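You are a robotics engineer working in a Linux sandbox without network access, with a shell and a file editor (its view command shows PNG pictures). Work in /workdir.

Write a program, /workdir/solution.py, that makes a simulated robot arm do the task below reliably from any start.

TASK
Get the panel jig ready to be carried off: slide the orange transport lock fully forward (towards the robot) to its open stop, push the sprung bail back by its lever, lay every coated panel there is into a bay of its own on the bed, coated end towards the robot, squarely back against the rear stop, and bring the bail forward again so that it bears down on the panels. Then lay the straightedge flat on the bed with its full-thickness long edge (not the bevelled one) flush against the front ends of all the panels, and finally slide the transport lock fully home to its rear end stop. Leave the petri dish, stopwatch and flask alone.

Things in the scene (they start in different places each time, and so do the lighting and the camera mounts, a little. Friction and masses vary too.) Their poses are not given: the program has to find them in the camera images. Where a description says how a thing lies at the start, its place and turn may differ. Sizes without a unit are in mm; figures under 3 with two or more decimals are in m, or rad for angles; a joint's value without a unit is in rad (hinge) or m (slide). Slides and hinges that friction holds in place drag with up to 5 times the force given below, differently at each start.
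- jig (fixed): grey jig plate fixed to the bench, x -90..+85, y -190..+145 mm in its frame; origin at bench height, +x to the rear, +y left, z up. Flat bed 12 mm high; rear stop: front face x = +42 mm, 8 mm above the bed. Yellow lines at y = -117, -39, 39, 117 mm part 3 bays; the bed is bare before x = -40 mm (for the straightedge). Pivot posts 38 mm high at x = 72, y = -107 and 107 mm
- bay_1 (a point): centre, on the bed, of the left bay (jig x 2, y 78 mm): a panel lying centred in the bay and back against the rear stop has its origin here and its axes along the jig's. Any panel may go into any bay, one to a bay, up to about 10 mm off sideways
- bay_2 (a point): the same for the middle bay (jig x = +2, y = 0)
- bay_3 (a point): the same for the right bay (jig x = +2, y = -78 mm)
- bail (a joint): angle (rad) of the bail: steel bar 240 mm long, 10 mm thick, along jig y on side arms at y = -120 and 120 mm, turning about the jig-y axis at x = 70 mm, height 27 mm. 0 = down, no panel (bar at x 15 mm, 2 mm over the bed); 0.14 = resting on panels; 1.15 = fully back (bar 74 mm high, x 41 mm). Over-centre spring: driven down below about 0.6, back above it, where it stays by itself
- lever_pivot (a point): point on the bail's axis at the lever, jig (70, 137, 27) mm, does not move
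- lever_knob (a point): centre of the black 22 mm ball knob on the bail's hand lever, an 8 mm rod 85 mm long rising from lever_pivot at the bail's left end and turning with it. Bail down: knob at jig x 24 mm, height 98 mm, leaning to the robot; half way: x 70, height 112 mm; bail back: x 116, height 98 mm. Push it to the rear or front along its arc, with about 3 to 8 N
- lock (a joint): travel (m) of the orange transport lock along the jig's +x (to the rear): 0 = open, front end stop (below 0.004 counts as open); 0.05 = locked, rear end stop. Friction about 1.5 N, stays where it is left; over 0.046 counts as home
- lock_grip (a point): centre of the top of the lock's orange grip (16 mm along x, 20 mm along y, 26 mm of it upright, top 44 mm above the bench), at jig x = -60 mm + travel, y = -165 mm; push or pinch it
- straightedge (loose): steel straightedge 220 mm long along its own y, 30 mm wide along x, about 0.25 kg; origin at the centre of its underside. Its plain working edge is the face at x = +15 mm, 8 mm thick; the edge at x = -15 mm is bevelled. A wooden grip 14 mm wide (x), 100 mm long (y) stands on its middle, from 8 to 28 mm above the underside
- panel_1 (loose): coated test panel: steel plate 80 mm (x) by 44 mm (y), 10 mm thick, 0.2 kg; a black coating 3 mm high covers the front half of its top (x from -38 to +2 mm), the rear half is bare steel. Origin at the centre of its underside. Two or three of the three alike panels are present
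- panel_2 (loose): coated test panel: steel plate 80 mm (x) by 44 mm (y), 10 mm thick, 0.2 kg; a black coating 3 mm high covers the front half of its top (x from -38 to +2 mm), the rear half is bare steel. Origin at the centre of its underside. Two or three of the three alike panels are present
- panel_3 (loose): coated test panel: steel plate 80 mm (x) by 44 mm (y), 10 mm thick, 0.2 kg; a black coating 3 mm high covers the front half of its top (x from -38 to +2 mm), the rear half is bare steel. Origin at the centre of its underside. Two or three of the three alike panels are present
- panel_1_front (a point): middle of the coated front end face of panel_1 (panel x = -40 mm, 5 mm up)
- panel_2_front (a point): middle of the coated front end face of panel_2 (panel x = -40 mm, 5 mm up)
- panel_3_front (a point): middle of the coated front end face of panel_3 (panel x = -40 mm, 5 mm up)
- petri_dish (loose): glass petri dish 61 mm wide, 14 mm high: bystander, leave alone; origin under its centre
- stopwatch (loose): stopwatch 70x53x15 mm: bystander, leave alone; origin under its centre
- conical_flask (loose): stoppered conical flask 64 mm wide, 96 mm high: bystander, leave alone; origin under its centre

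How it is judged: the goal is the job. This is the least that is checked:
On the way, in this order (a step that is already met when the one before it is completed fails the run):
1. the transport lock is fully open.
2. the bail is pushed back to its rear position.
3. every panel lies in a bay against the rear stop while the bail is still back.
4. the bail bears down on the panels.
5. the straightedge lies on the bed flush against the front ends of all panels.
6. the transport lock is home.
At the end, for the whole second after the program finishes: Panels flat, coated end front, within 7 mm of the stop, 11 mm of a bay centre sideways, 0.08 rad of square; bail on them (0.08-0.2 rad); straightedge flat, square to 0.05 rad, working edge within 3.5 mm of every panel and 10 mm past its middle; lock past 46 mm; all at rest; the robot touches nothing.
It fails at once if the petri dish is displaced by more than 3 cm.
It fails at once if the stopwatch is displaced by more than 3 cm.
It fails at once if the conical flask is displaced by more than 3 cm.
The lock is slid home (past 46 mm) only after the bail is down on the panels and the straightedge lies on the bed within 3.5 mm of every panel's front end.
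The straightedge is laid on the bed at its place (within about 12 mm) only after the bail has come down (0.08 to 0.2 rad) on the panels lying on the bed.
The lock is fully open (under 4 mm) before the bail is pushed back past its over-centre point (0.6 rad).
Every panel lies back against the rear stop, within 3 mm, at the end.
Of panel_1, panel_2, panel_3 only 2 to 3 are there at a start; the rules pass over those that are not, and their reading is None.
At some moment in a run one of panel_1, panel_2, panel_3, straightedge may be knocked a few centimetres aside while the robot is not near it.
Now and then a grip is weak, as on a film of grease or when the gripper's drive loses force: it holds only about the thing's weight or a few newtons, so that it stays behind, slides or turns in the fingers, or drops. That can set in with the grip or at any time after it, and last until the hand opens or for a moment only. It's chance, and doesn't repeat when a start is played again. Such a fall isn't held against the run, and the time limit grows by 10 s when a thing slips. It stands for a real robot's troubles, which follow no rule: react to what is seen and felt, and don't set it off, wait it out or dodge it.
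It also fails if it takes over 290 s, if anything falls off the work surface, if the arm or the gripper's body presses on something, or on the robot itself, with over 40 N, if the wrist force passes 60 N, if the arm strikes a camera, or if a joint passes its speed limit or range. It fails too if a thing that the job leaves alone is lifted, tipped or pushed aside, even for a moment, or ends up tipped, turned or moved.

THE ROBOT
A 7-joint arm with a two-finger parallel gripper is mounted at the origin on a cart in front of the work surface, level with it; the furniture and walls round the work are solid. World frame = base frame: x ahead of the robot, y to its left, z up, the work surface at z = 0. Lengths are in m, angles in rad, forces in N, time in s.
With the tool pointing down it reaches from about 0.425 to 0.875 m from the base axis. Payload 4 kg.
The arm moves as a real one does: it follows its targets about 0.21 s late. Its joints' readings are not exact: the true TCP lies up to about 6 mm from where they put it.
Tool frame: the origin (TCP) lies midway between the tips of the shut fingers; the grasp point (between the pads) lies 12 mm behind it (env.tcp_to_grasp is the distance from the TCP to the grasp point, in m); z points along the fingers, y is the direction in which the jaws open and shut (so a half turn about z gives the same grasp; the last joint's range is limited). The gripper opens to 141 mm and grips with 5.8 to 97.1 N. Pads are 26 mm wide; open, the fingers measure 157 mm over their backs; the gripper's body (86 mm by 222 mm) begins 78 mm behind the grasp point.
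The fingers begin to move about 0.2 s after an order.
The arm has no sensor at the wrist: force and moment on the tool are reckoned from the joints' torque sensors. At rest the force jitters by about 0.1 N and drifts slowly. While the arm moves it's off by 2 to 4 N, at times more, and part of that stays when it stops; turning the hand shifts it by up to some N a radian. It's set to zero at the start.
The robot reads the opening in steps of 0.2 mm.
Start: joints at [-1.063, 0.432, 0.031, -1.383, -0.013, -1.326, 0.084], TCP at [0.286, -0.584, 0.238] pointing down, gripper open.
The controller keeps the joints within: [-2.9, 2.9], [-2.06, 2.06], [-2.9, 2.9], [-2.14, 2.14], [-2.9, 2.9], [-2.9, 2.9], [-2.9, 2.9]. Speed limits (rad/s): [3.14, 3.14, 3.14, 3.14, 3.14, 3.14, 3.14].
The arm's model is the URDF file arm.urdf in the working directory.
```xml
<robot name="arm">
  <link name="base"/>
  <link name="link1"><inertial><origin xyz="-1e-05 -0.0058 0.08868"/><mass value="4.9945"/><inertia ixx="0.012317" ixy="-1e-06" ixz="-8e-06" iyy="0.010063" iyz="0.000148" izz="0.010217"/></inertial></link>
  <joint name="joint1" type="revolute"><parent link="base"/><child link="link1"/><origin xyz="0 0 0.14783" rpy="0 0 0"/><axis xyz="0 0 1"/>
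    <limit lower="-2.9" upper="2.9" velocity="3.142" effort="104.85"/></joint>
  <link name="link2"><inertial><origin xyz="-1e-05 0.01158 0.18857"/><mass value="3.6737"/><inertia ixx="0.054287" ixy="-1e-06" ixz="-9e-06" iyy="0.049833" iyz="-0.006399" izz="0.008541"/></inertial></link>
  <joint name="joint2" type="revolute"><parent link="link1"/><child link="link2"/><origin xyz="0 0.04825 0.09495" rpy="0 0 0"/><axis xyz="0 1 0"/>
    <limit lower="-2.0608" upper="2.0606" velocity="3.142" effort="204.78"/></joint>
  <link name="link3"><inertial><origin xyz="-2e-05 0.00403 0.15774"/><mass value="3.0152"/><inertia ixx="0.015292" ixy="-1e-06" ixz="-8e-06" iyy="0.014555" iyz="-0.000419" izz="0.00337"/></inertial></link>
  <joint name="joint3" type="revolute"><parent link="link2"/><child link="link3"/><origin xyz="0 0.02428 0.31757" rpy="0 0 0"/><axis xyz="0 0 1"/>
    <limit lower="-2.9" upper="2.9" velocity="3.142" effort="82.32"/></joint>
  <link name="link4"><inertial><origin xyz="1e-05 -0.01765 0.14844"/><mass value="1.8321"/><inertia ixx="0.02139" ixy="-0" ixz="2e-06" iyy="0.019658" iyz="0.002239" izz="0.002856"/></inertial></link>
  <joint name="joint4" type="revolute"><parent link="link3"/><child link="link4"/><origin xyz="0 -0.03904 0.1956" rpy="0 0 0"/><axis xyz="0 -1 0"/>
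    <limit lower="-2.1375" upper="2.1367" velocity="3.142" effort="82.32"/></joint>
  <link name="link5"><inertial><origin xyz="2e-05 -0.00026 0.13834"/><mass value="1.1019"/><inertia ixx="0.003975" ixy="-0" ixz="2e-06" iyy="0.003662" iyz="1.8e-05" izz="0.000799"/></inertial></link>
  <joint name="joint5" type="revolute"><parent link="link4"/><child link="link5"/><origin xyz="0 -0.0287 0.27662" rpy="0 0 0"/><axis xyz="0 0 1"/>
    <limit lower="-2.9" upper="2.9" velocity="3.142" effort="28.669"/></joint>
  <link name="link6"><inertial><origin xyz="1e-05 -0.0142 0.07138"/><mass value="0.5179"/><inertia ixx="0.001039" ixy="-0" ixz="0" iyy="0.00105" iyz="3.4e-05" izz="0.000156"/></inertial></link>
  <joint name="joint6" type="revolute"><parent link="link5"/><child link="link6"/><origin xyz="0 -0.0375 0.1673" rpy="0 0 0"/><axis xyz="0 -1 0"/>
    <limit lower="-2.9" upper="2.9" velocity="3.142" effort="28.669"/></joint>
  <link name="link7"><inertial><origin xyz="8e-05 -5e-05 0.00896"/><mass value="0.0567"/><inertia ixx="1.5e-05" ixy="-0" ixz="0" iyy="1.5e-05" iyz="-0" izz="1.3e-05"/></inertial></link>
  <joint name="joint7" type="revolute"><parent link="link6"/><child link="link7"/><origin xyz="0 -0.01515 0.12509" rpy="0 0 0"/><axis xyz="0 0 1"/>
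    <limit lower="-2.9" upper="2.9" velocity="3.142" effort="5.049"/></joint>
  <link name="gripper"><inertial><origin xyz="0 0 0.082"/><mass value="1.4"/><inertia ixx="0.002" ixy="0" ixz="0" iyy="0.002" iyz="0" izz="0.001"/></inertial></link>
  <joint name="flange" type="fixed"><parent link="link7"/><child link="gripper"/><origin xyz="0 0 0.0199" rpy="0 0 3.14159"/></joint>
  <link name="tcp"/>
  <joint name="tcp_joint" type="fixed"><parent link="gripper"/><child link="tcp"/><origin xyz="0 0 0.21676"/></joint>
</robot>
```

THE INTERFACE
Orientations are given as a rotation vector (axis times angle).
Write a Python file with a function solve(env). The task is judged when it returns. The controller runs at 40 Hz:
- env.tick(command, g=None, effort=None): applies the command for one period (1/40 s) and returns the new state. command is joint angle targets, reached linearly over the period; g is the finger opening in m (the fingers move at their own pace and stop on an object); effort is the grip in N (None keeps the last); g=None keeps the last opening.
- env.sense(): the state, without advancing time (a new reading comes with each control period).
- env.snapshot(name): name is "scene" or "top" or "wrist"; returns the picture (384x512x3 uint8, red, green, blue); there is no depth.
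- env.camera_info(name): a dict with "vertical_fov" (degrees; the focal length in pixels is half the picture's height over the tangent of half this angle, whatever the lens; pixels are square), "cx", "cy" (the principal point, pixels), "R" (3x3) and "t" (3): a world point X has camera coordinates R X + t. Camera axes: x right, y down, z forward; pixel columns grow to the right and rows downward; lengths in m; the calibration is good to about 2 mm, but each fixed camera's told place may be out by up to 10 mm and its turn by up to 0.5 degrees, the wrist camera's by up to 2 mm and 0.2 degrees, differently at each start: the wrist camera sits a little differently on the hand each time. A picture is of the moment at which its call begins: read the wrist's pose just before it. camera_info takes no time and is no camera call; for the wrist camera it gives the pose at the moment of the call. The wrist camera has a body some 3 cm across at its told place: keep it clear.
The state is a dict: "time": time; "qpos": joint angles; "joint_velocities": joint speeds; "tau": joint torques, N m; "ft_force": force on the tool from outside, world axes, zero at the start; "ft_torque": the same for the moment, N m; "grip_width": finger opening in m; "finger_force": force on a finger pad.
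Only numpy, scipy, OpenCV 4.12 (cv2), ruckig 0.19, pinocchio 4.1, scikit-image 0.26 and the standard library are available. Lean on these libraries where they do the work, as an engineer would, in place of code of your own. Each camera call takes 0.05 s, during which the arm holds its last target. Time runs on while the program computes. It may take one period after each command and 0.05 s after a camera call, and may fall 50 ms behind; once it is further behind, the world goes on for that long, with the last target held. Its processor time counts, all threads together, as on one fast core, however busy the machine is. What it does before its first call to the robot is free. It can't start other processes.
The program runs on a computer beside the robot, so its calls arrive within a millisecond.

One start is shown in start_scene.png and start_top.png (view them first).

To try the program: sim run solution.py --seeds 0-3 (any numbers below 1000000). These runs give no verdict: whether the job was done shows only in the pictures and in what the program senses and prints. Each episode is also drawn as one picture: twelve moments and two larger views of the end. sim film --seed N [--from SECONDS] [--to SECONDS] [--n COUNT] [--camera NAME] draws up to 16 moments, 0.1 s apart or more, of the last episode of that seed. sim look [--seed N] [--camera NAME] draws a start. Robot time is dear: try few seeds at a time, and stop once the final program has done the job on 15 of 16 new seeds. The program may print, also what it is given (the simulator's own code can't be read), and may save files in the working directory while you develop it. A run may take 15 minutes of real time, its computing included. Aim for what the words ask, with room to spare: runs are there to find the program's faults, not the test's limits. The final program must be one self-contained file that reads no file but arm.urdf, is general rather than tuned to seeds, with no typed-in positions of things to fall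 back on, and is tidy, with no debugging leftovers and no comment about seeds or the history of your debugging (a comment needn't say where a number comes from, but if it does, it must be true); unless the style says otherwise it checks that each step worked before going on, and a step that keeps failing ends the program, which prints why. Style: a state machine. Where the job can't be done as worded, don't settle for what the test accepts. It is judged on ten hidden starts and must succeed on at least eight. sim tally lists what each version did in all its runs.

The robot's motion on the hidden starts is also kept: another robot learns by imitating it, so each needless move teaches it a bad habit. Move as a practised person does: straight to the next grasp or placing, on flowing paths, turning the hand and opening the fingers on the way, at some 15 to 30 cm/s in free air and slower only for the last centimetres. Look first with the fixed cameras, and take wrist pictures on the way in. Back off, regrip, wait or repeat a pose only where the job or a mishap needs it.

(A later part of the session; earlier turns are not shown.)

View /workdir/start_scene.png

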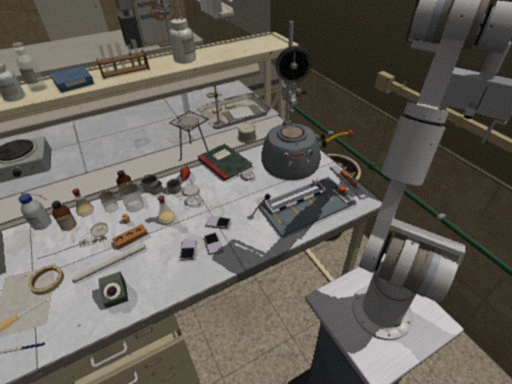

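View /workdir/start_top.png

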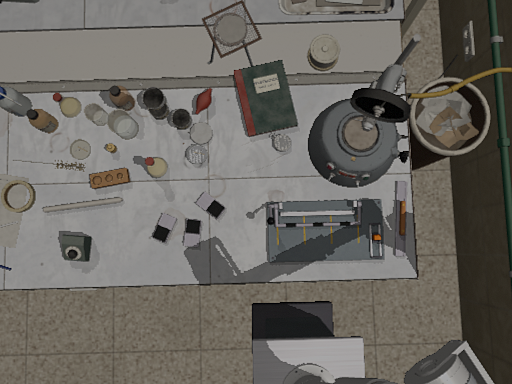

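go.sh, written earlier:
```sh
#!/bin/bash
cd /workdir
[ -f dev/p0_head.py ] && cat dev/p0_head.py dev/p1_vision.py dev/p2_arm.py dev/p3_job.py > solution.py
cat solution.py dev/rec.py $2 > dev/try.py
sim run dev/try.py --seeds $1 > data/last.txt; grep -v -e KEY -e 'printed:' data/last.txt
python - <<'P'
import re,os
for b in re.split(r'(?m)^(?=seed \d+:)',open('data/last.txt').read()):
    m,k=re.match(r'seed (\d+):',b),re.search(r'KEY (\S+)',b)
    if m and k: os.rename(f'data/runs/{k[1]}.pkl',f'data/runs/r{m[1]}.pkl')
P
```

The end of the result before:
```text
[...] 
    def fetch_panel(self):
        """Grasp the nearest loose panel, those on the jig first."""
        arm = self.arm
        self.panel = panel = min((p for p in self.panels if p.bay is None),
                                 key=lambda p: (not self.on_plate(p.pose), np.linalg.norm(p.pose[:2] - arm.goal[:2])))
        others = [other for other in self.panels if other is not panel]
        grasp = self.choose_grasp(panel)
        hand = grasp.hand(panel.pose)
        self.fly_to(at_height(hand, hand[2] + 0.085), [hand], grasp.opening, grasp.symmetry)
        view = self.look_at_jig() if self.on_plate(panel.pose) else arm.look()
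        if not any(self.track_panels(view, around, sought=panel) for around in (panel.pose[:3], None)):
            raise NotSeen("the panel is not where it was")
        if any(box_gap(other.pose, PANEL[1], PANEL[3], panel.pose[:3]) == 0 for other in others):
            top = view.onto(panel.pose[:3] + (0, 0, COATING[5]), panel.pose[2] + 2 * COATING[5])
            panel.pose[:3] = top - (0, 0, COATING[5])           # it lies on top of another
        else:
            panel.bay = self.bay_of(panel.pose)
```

```bash
cd /workdir && sed -n 850,915p solution.py
```

```bash
cd /workdir && sed -n 1185,1401p solution.py; cat dev/go.sh dev/inj.py dev/ed.py
```

```text

        The arm's error varies with its posture, so everything else is shifted along with the jig.
        """
        view = self.arm.look()
        pose, share = refine_jig(view, self.jig, *((0.006, 0.0005) if self.jig_seen_close else (0.026, 0.01)))
        if share > 0.3:
            for place in (*(panel.pose for panel in self.panels), *self.stoppers,
                          self.straightedge, self.parking, self.top_correction):
                place[:3] += pose[:3] - self.jig[:3]
            self.jig, self.jig_seen_close = pose, True
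        if not self.jig_seen_close:
            raise Mishap("the wrist camera does not see the jig's lines")
        return view

    def read_bail(self, view):
        """Take the bail's angle from a picture; near one of its resting angles, it is that one."""
        angle = measure_bail(view, self.jig)
        if angle is not None:
            rests = (BAIL_ON_PANELS if any(self.on_plate(p.pose) for p in self.panels) else 0.0, BAIL_BACK)
            self.bail = next((rest for rest in rests if abs(rest - angle) < 0.09), angle)

    def bay_of(self, pose):
        """The bay in which a panel with this pose is seated, if it is."""
        x, y, _, yaw = relative(self.jig, pose)
        bay = min(BAYS_Y, key=lambda centre: abs(centre - y))
        return bay if abs(x - BAY_X) < 0.002 and abs(y - bay) < 0.008 and abs(yaw) < 0.045 else None

    def track_panels(self, view, around=None, sought=None):
        """Update the panels that a picture shows to have moved, and the `sought` one in any case.

        The sought panel has first claim on a sighting in a new place.  Returns whether it was seen.
        """
        found = [item for item in find_panels(view, self.support, around) if item[0] > 0.35]
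        centres = np.reshape([compose(poses[0], COATING_X)[:2] for _, poses, _ in found], (-1, 2))
        costs = np.array([np.linalg.norm(centres - panel.coating, axis=1) for panel in self.panels])
        if sought:
            row = self.panels.index(sought)
            costs[row] = np.minimum(costs[row], KNOCK + costs[row] / 50)
        seen = False
        for i, j in zip(*linear_sum_assignment(np.minimum(costs, 0.1))):
            panel, (score, poses, evidence) = self.panels[i], found[j]
            moved = min(displacement(panel.pose, pose) for pose in poses) > KNOCK
            if panel is sought or (moved and score > 0.55):
                agreement = np.cos([pose[3] - panel.pose[3] for pose in poses])
                panel.pose, panel.bay = poses[np.argmax(evidence + 0.15 * agreement)], None
                seen |= panel is sought
        return seen

    def check_panels(self, view, panels):
        """Notice any of the panels that has been knocked out of place."""
        for panel in panels:
            pose, share = refine_panel(view, panel.pose, 0.006)
            if share < 0.6 or displacement(panel.pose, pose) > KNOCK:
                self.track_panels(view, panel.pose[:3])

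    def track_straightedge(self, view, around=None, close_up=False):
        """Update the straightedge if it has moved or is seen `close_up`; False if it is not seen."""
        pose = find_straightedge(view, self.support, around)
        if pose is None:
            return False
        pose[3] = self.straightedge[3] + wrap(2 * (pose[3] - self.straightedge[3])) / 2
        if close_up or np.linalg.norm(relative(self.straightedge, pose) * (1, 0.45, 0, 0.06)) > KNOCK:
            pose[2] = max(self.support(p) for p in to_world(pose, outline(BLADE, pitch=0.02)[:, :3]))
            self.straightedge, self.straightedge_laid = pose, close_up and self.is_flush(pose)
        return True
```

```text
        """Grasp the nearest loose panel, those on the jig first."""
        arm = self.arm
        self.panel = panel = min((p for p in self.panels if p.bay is None),
                                 key=lambda p: (not self.on_plate(p.pose), np.linalg.norm(p.pose[:2] - arm.goal[:2])))
        others = [other for other in self.panels if other is not panel]
        grasp = self.choose_grasp(panel)
        hand = grasp.hand(panel.pose)
        self.fly_to(at_height(hand, hand[2] + 0.085), [hand], grasp.opening, grasp.symmetry)
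        view = self.look_at_jig() if self.on_plate(panel.pose) else arm.look()
        if not any(self.track_panels(view, around, sought=panel) for around in (panel.pose[:3], None)):
            raise NotSeen("the panel is not where it was")
        if any(box_gap(other.pose, PANEL[1], PANEL[3], panel.pose[:3]) == 0 for other in others):
            top = view.onto(panel.pose[:3] + (0, 0, COATING[5]), panel.pose[2] + 2 * COATING[5])
            panel.pose[:3] = top - (0, 0, COATING[5])           # it lies on top of another
        else:
            panel.bay = self.bay_of(panel.pose)
        self.grasp = grasp = self.choose_grasp(panel)
        hand = arm.nearest_turn(grasp.hand(panel.pose), grasp.symmetry)
        if panel.bay is not None or displacement(arm.goal, hand) > 0.045:
            if panel.bay is not None or np.linalg.norm((to_world(self.jig, knob_at(self.bail)) - hand[:3])[:2]) < 0.15:
                self.rise(lead=0.025)
            return self.next_state()
        if self.clearance(panel, grasp) < 0.001:
            return State.FREE_PANEL
        self.perched = self.may_be_perched(panel.pose, PANEL, others, STOP_X[0] + 0.003)
        arm.fingers(grasp.opening)
        self.take_hold(hand, wary=self.perched or self.missed)
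        arm.await_grip(grasp.width)
        self.missed, self.spin = False, hand[3] - grasp.hand(panel.pose)[3]
        return State.LAY_PANEL

    def free_panel(self):
        """No grasp has room: hook the shut fingers behind the coating's step and draw the panel out."""
        arm, panel = self.arm, self.panel
        hook = arm.nearest_turn(compose(panel.pose, COATING[1] + PAD_HALF + 0.003, z=PANEL[5]), np.pi)
        arm.fingers(0.0)
        arm.run_until(lambda: arm.state["grip_width"] < 0.02)
        self.sink_to(at_height(hook, hook[2] - 0.008), wary=True)
        arm.move(at_height(arm.goal, arm.goal[2] - 0.0015))
        arm.move(arm.goal - np.append(turn(panel.pose[3])[:, 0] * 0.042, 0), 0.06)
        arm.run_until(lambda: arm.offset()[0] < 0.003)
        panel.pose = compose(panel.pose, -0.036)
        self.rise(CRUISE - 0.02, 0.02)
        return State.FETCH_PANEL

    def lay_panel(self):
        """Carry the panel to a bay, set it down and slide it back until the stop is felt.

        A panel that is held by its ends, or may sit askew in the fingers, is only set down in front
        of its bay, to be taken afresh by its sides.
        """
        arm, panel, grasp = self.arm, self.panel, self.grasp
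        bay = self.choose_bay(panel)

        def hand(short):
            pose = grasp.hand(compose(self.jig, BAY_X - short, bay, BED))
            return np.append(pose[:3], wrap(pose[3] + self.spin))

        self.carry_panel(hand(0.036 if grasp.by_ends or self.perched else 0.012))
        view = self.look_at_jig()
        expected = compose(self.view_of_load(view), -grasp.shift, z=-ON_PANEL)
        pose, share = refine_panel(view, expected, 0.008)
        askew = self.perched or (not grasp.by_ends and (share < 0.2 or displacement(expected, pose) > 0.005))
        provisional = askew or grasp.by_ends
        short = 0.034 if provisional else 0.006
        self.set_down(hand(short), wary=askew)
        if not provisional:
            arm.feel(self.rearwards, short + 0.012, 5.0)
        arm.fingers(grasp.width + 0.016)
        arm.tick()
        panel.pose = compose(self.jig, BAY_X - short * provisional, bay, BED)
        self.check_panels(self.top_view(), [p for p in self.panels if not self.on_plate(p.pose)])
        arm.await_opening()
        self.rise()
        view = self.look_at_jig()
        pose, share = refine_panel(view, panel.pose)
        if share > 0.5:
            panel.pose, panel.bay = pose, self.bay_of(pose)
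        if panel.bay is None and not provisional:
            raise Mishap("the panel is not seated")
        self.check_panels(view, [p for p in self.panels if p is not panel and p.bay is not None])
        return self.next_state()

    def view_of_load(self, view):
        """The hand's pose in a wrist picture, turned to the heading of the grasp."""
        return view.hand - (0, 0, 0, self.spin)

    def carry_panel(self, place):
        """Take the panel to just above `place`: low, where a slip does least harm, if there is a way."""
        arm, start = self.arm, self.arm.goal
        route = self.low_route(start, place)
        height = CRUISE - 0.015 if route is None else CARRY_LOW
        end = at_height(place, self.jig[2] + height)
        elbow = arm.plan([end, place])[1]
        self.rise(height, 0.02)
        for bend in route or []:
            first, second = np.linalg.norm(bend - start[:2]), np.linalg.norm(end[:2] - bend)
            share = first / (first + second)
            arm.move(np.array([*bend, end[2], start[3] + share * (end[3] - start[3])]),
                     elbow=arm.posture[4] + share * (elbow - arm.posture[4]))
            arm.run(0.06)
        arm.move(end, elbow=elbow)
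        arm.run(0.012)
        if route is None:
            arm.move(at_height(end, self.jig[2] + CARRY_LOW))
            arm.run(0.012)

    # ------------------------------------------------------------ states: straightedge

    def fetch_straightedge(self):
        arm, hand = self.arm, straightedge_hand(self.straightedge)
        self.fly_to(at_height(hand, hand[2] + 0.08), [hand], 0.038, np.pi, near=0.015)
        view = self.look_at_jig() if self.on_plate(hand) else arm.look()
        if not self.track_straightedge(view, self.straightedge[:3], close_up=True):
            raise NotSeen("the straightedge is not where it was")
        self.weigh_bevel(view)
        if self.clamped and self.straightedge_laid:
            return self.next_state()
        hand = arm.nearest_turn(straightedge_hand(self.straightedge), np.pi)
        self.perched = self.may_be_perched(self.straightedge, BLADE, self.panels, 0.0)
        self.take_hold(hand, wary=self.perched or self.missed)
        self.watch(straightedge=False)
        arm.await_grip(2 * WOODEN_GRIP[1])
        self.missed, self.spin = False, hand[3] - straightedge_hand(self.straightedge)[3]
        return State.LAY_STRAIGHTEDGE if self.clamped else State.PARK_STRAIGHTEDGE

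    def lay_straightedge(self):
        """Set the straightedge down in front of the panels and slide it back until they are felt.

        If it may sit askew in the fingers it is only set down, to be taken afresh.
        """
        def place(short):
            return compose(self.jig, PANEL_FRONTS_X - BLADE[1] - short, 0, BED)

        arm = self.arm
        self.carry_straightedge(place(0.010))
        view = self.look_at_jig()
        expected = compose(self.view_of_load(view), z=-ON_STRAIGHTEDGE, yaw=-np.pi / 2)
        pose, share = refine_straightedge(view, expected)
        askew = self.perched or share < 0.15 or displacement(expected, pose) > 0.006
        self.straightedge = place(0.014 if askew else 0.006)
        self.set_down(arm.nearest_turn(straightedge_hand(self.straightedge), np.pi), wary=askew)
        if not askew:
            arm.feel(self.rearwards, 0.018, 6.0)
            self.straightedge = place(0.0)
        arm.fingers(0.030)
        arm.await_opening()
        self.rise(0.11, 0.012)
        if askew:
            return self.next_state()
        view = self.look_at_jig()
        self.straightedge, share = refine_straightedge(view, self.straightedge)
        self.straightedge_laid = share > 0.4 and self.is_flush(self.straightedge)
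        if not self.straightedge_laid:
            raise Mishap("the straightedge is not flush")
        return self.next_state()

    def park_straightedge(self):
        """The panels need attention first: leave the straightedge where it was at the start."""
        if self.on_plate(self.straightedge):
            self.set_down(self.carry_straightedge(self.parking), wary=self.perched)
            self.straightedge = self.parking.copy()
        self.straightedge_laid = False
        self.arm.fingers(0.038)
        self.arm.await_opening()
        self.rise()
        return self.next_state()

    def carry_straightedge(self, place):
        """Take the straightedge over the lock to above `place`; returns the hand's pose for that place.

        It is drawn forwards before it is turned, so that its ends stay in front of the jig's rear edge.
        """
        arm, end = self.arm, straightedge_hand(place)
        end[3] = wrap(end[3] + self.spin)
        elbow = arm.plan([end])[1]
        short_hop = displacement(arm.goal, end) < 0.035
        height = ON_STRAIGHTEDGE + (0.035 if short_hop else LOCK_GRIP[5] + 0.012)
        self.rise(height, 0.035)
        behind = (arm.goal - end)[:3] @ self.rearwards - 0.02
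        if behind > 0:
            arm.move(arm.goal - np.append(self.rearwards * behind, 0))
        arm.run_until(lambda: abs(arm.remaining()[2]) < 0.012)
        arm.move(at_height(end, self.jig[2] + height), elbow=elbow)
        arm.run(0.012)
        return end

    # ------------------------------------------------------------ states: after a mishap

    def recover(self):
        """Free the hand, note where its load has gone, and look for whatever is missing."""
        arm, gripping = self.arm, self.arm.opening == 0
        at_lever = self.failed in (State.RAISE_BAIL, State.LOWER_BAIL)
        if arm.held_width and not at_lever:
            arm.feel(DOWN, arm.goal[2] - self.jig[2], 4.0, relief=0.001)
        below = np.array([*arm.pose[:2], self.support(arm.pose), arm.pose[3] - self.spin])
        if self.failed is State.LAY_PANEL and gripping:
            self.panel.pose = compose(below, -self.grasp.shift, yaw=-np.pi / 2 * self.grasp.by_ends)
        if self.failed in (State.LAY_STRAIGHTEDGE, State.PARK_STRAIGHTEDGE) and gripping:
            self.straightedge, self.straightedge_laid = compose(below, yaw=-np.pi / 2), False
        self.missed |= gripping and self.failed in (State.FETCH_PANEL, State.FETCH_STRAIGHTEDGE)
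        if gripping and arm.state["grip_width"] > 0.010:
            arm.fingers(min(arm.state["grip_width"] + 0.016, 0.14))
            arm.await_opening()
        self.rise(CRUISE - 0.02, 0.02)
        if at_lever or isinstance(self.mishap, NotSeen):
            self.step_aside()
            view = self.top_view()
            self.track_panels(view, sought=self.panel if self.failed is State.FETCH_PANEL else None)
            self.track_straightedge(view)
            self.read_bail(view)
        return self.next_state()


def solve(env):
    cv2.setNumThreads(1)
    Job(env).run()
#!/bin/bash
cd /workdir
[ -f dev/p0_head.py ] && cat dev/p0_head.py dev/p1_vision.py dev/p2_arm.py dev/p3_job.py > solution.py
cat solution.py dev/rec.py $2 > dev/try.py
sim run dev/try.py --seeds $1 > data/last.txt; grep -v -e KEY -e 'printed:' data/last.txt
python - <<'P'
import re,os
for b in re.split(r'(?m)^(?=seed \d+:)',open('data/last.txt').read()):
    m,k=re.match(r'seed (\d+):',b),re.search(r'KEY (\S+)',b)
    if m and k: os.rename(f'data/runs/{k[1]}.pkl',f'data/runs/r{m[1]}.pkl')
P

_done=set()
def _inject(s,g,effort):
    j=s.job; a=j.arm; t=a.state['time']
    if j.jig is None: return g,effort
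    y=relative(j.jig,a.pose)[1]
    n=sum(p.bay is not None for p in j.panels)
    off=((hash(round(j.parking[0],2))%5)-2)*0.012
    key=None
    if s.tag=='lay_panel' and a.held_width:
        if n==0 and y<0.165+off: key='p0'
        if n==1 and y<0.11+off: key='p1'
    if s.tag=='lay_straightedge' and a.held_width and y>-0.17+2*off: key='se'
    if key and key not in _done: _done.add(key); s.until=t+0.25; s.ev.append('DROP')
    if t<getattr(s,'until',-1): return 0.056 if s.tag!='lay_straightedge' and j.failed is not State.LAY_STRAIGHTEDGE else 0.026,effort
    return g,effort
_cl=Job.clearance
def _cl2(self,panel,grasp):
    if 'free' not in _done and sum(p.bay is not None for p in self.panels)==1 and self.on_plate(panel.pose): return 0.0
    return _cl(self,panel,grasp)
Job.clearance=_cl2
_fp=Job.free_panel
def _fp2(self): _done.add('free'); return _fp(self)
Job.free_panel=_fp2
def sub(p,*pairs):
    s=open(p).read()
    for a,b in pairs:
        assert s.count(a)==1,(a,s.count(a)); s=s.replace(a,b)
    open(p,'w').write(s)
def between(p,a,b,new):
    s=open(p).read(); assert s.count(a)==1,a; i=s.index(a); j=s.index(b,i+1); open(p,'w').write(s[:i]+new+s[j:])
```

```bash
cd /workdir && cat dev/rec.py dev/t5.py dev/t7.py; ls data/runs; sim tally | tail -20
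```

```text


# ---- development recorder
import pickle as _pk, time as _tm, traceback as _tb
class _Rec:
    def __init__(s,env): s.env=env; s.ticks=[]; s.shots=[]; s.job=None; s.tag=''; s.tcp_to_grasp=env.tcp_to_grasp; s.ev=[]
    def sense(s): return s.env.sense()
    def camera_info(s,n): return s.env.camera_info(n)
    def snapshot(s,n):
        st=s.env.sense(); c=s.env.camera_info(n); im=s.env.snapshot(n); j=s.job
        s.shots.append(dict(n=n,c=c,im=im,s=st,tag=s.tag,jig=j.jig,panels=[p.pose.copy() for p in j.panels],se=None if j.straightedge is None else j.straightedge.copy(),corr=j.top_correction.copy())); return im
    def tick(s,q,g=None,effort=None):
        g,effort=_inject(s,g,effort)
        st=s.env.tick(q,g=g,effort=effort); s.ticks.append((q.copy(),g,effort,st,s.tag)); return st
def _inject(s,g,effort): return g,effort
def solve(env):
    cv2.setNumThreads(1); np.set_printoptions(precision=4,suppress=True,linewidth=160)
    r=_Rec(env); job=r.job=Job(r)
    for st in State:
        n=st.name.lower()
        if hasattr(job,n):
            def w(f=getattr(job,n),n=n):
                r.tag=n; r.t0=job.arm.state['time']; r.ev.append('%s@%.0f'%(''.join(x[:3] for x in n.split('_')),job.arm.state['time'])); return f()
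            setattr(job,n,w)
    feel=job.arm.feel
    wb=job.weigh_bevel
    def w2(v,*a): r.ev.append('bev%.2f'%bevel_evidence(v,job.straightedge)); wb(v,*a)
    job.weigh_bevel=w2
    def f2(d,*a,**k):
        res=feel(d,*a,**k); r.ev.append('[%s%s]'%('' if res else 'NOTOUCH',' '.join('%.1f'%(x*1e3) for x in relative(job.jig,job.arm.pose)[:3]))); return res
    job.arm.feel=f2
    try: job.run()
    except BaseException: print(_tb.format_exc()[-900:])
    print(' '.join(r.ev)); print('end %.1f'%job.arm.state['time'],'jig',job.jig,'bail %.2f'%job.bail,'elbow %.2f'%job.arm.posture[4])
    print('panels',[(relative(job.jig,p.pose)*1e3).round(1).tolist() for p in job.panels],'edge',(relative(job.jig,job.straightedge)*1e3).round(1))
    r.tag='end'; r.snapshot('top'); r.snapshot('wrist'); r.snapshot('scene')
    key='%.6f'%env.camera_info('top')['t'][0]; print('KEY',key)
    _pk.dump((r.ticks,r.shots),open('data/runs/%s.pkl'%key,'wb'))
import sys,pickle,glob,time; sys.path.insert(0,'/workdir')
from solution import *
cv2.setNumThreads(1)
np.set_printoptions(precision=1,suppress=True,linewidth=190,floatmode='fixed')
K=Kinematics()
class E:
    def __init__(s,x): s.x=x
    def sense(s): return s.x['s']
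    def camera_info(s,n): return s.x['c']
    def snapshot(s,n): return s.x['im']
def view(s):
    a=Arm.__new__(Arm); a.env=E(s); a.kinematics=K; return a.look(s['n'],s['corr'] if s['n']=='top' else None)
def load(r): return pickle.load(open(f'data/runs/r{r}.pkl','rb'))
if __name__=='__main__':
  for r in sys.argv[1:]:
    ticks,shots=load(r); j=None
    for s in shots:
        if s['n']!='wrist' or s['tag'].startswith('fetch'): continue
        v=view(s); t=time.process_time()
        j2,sh=refine_jig(v,s['jig'],.022,.01) if j is None else refine_jig(v,j,.005,.0005); t=time.process_time()-t
        if sh>.2: j=j2
        o=[]
        for p in s['panels']:
            if abs(relative(j,p)[1])<.1 and p[2]>.005:
                q,h=refine_panel(v,at_height(p,j[2]+BED))
                if h>.4: o.append('%.1f(%.2f)'%(relative(j,q)[0]*1e3,h))
        if abs(relative(j,s['se'])[1])<.05: q,h=refine_straightedge(v,s['se']); o.append('SE %s %.2f'%(relative(j,q)*1e3,h))
        print(r,s['tag'][:10].ljust(10),'%5.1f'%s['s']['time'],j2*1e3,'%.2f %dms'%(sh,t*1e3),o)
from t5 import *
ims=[]
for r in sys.argv[1:]:
    ticks,shots=load(r)
    for s in shots:
        if s['n']!='top' or s['se'] is None: continue
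        v=view(s); j=s['jig']; job=Job.__new__(Job); job.jig=j; o=[]
        for p in s['panels']:
            q,h=refine_panel(v,p,.006); d=displacement(p,q)*1e3
            t='%.0f/%.1f'%(d,h)
            if h<.6 or d>9:
                t+=str([('%.2f'%sc,'%.0f'%(min(displacement(p,x) for x in ps)*1e3),'%.2f'%ev.max()) for sc,ps,ev in find_panels(v,job.support,p[:3])])
            o.append(t)
        q=find_straightedge(v,job.support,s['se'][:3])
        if q is not None: q[3]=s['se'][3]+wrap(2*(q[3]-s['se'][3]))/2
        print(r,s['tag'][:12].ljust(12),'%5.1f'%s['s']['time'],*o,'SE',None if q is None else relative(s['se'],q)*1e3)
        if s['tag'] in('inspect','close_lock'): ims.append(cv2.resize(s['im'][150:290,210:430,::-1],None,fx=2.5,fy=2.5,interpolation=cv2.INTER_CUBIC))
while len(ims)%3: ims.append(ims[0]*0)
cv2.imwrite('m.png',np.vstack([np.hstack(ims[i:i+3]) for i in range(0,len(ims),3)]))
r0.pkl
r1.pkl
r10.pkl
r11.pkl
r12.pkl
r14.pkl
r2.pkl
r20.pkl
r27.pkl
r3.pkl
r35.pkl
r4.pkl
r5.pkl
r6.pkl
r8.pkl
versions 1-2: 2 runs
version 3, dev/probe2.py: 36 runs, on seeds 0-35; peak wrist force 0 N, highest fall 0 mm, largest shift of a thing to be left alone 0 mm
version 4, dev/probe2.py: 36 runs, on seeds 0-35; peak wrist force 0 N, highest fall 0 mm, largest shift of a thing to be left alone 0 mm
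version 5, dev/probe3.py: 1 runs, on seeds 9; peak wrist force 15 N, highest fall 0 mm, largest shift of a thing to be left alone 0 mm
version 6, dev/probe3.py: 1 runs, on seeds 9; peak wrist force 16 N, highest fall 0 mm, largest shift of a thing to be left alone 0 mm
version 7, dev/try.py: 1 runs, on seeds 0; peak wrist force 32 N, highest fall 0 mm, largest shift of a thing to be left alone 0 mm
version 8, dev/try.py: 1 runs, on seeds 0; peak wrist force 23 N, highest fall 0 mm, largest shift of a thing to be left alone 0 mm
version 9, dev/try.py: 1 runs, on seeds 0; peak wrist force 25 N, highest fall 0 mm, largest shift of a thing to be left alone 0 mm
version 10, dev/try.py: 4 runs, on seeds 1-4; peak wrist force 23 N, highest fall 3 mm, largest shift of a thing to be left alone 0 mm
version 11, dev/try.py: 4 runs, on seeds 1-2,4-5; peak wrist force 33 N, highest fall 0 mm, largest shift of a thing to be left alone 0 mm
version 12, dev/try.py: 6 runs, on seeds 10-11,14,20,27,35; peak wrist force 28 N, highest fall 1 mm, largest shift of a thing to be left alone 0 mm
version 13, dev/try.py: 4 runs, on seeds 6,8,10,12; peak wrist force 27 N, highest fall 26 mm, largest shift of a thing to be left alone 0 mm
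version 14, dev/try.py: 3 runs, on seeds 6,8,12; peak wrist force 28 N, highest fall 30 mm, largest shift of a thing to be left alone 0 mm
The program as it stands hasn't run.
```

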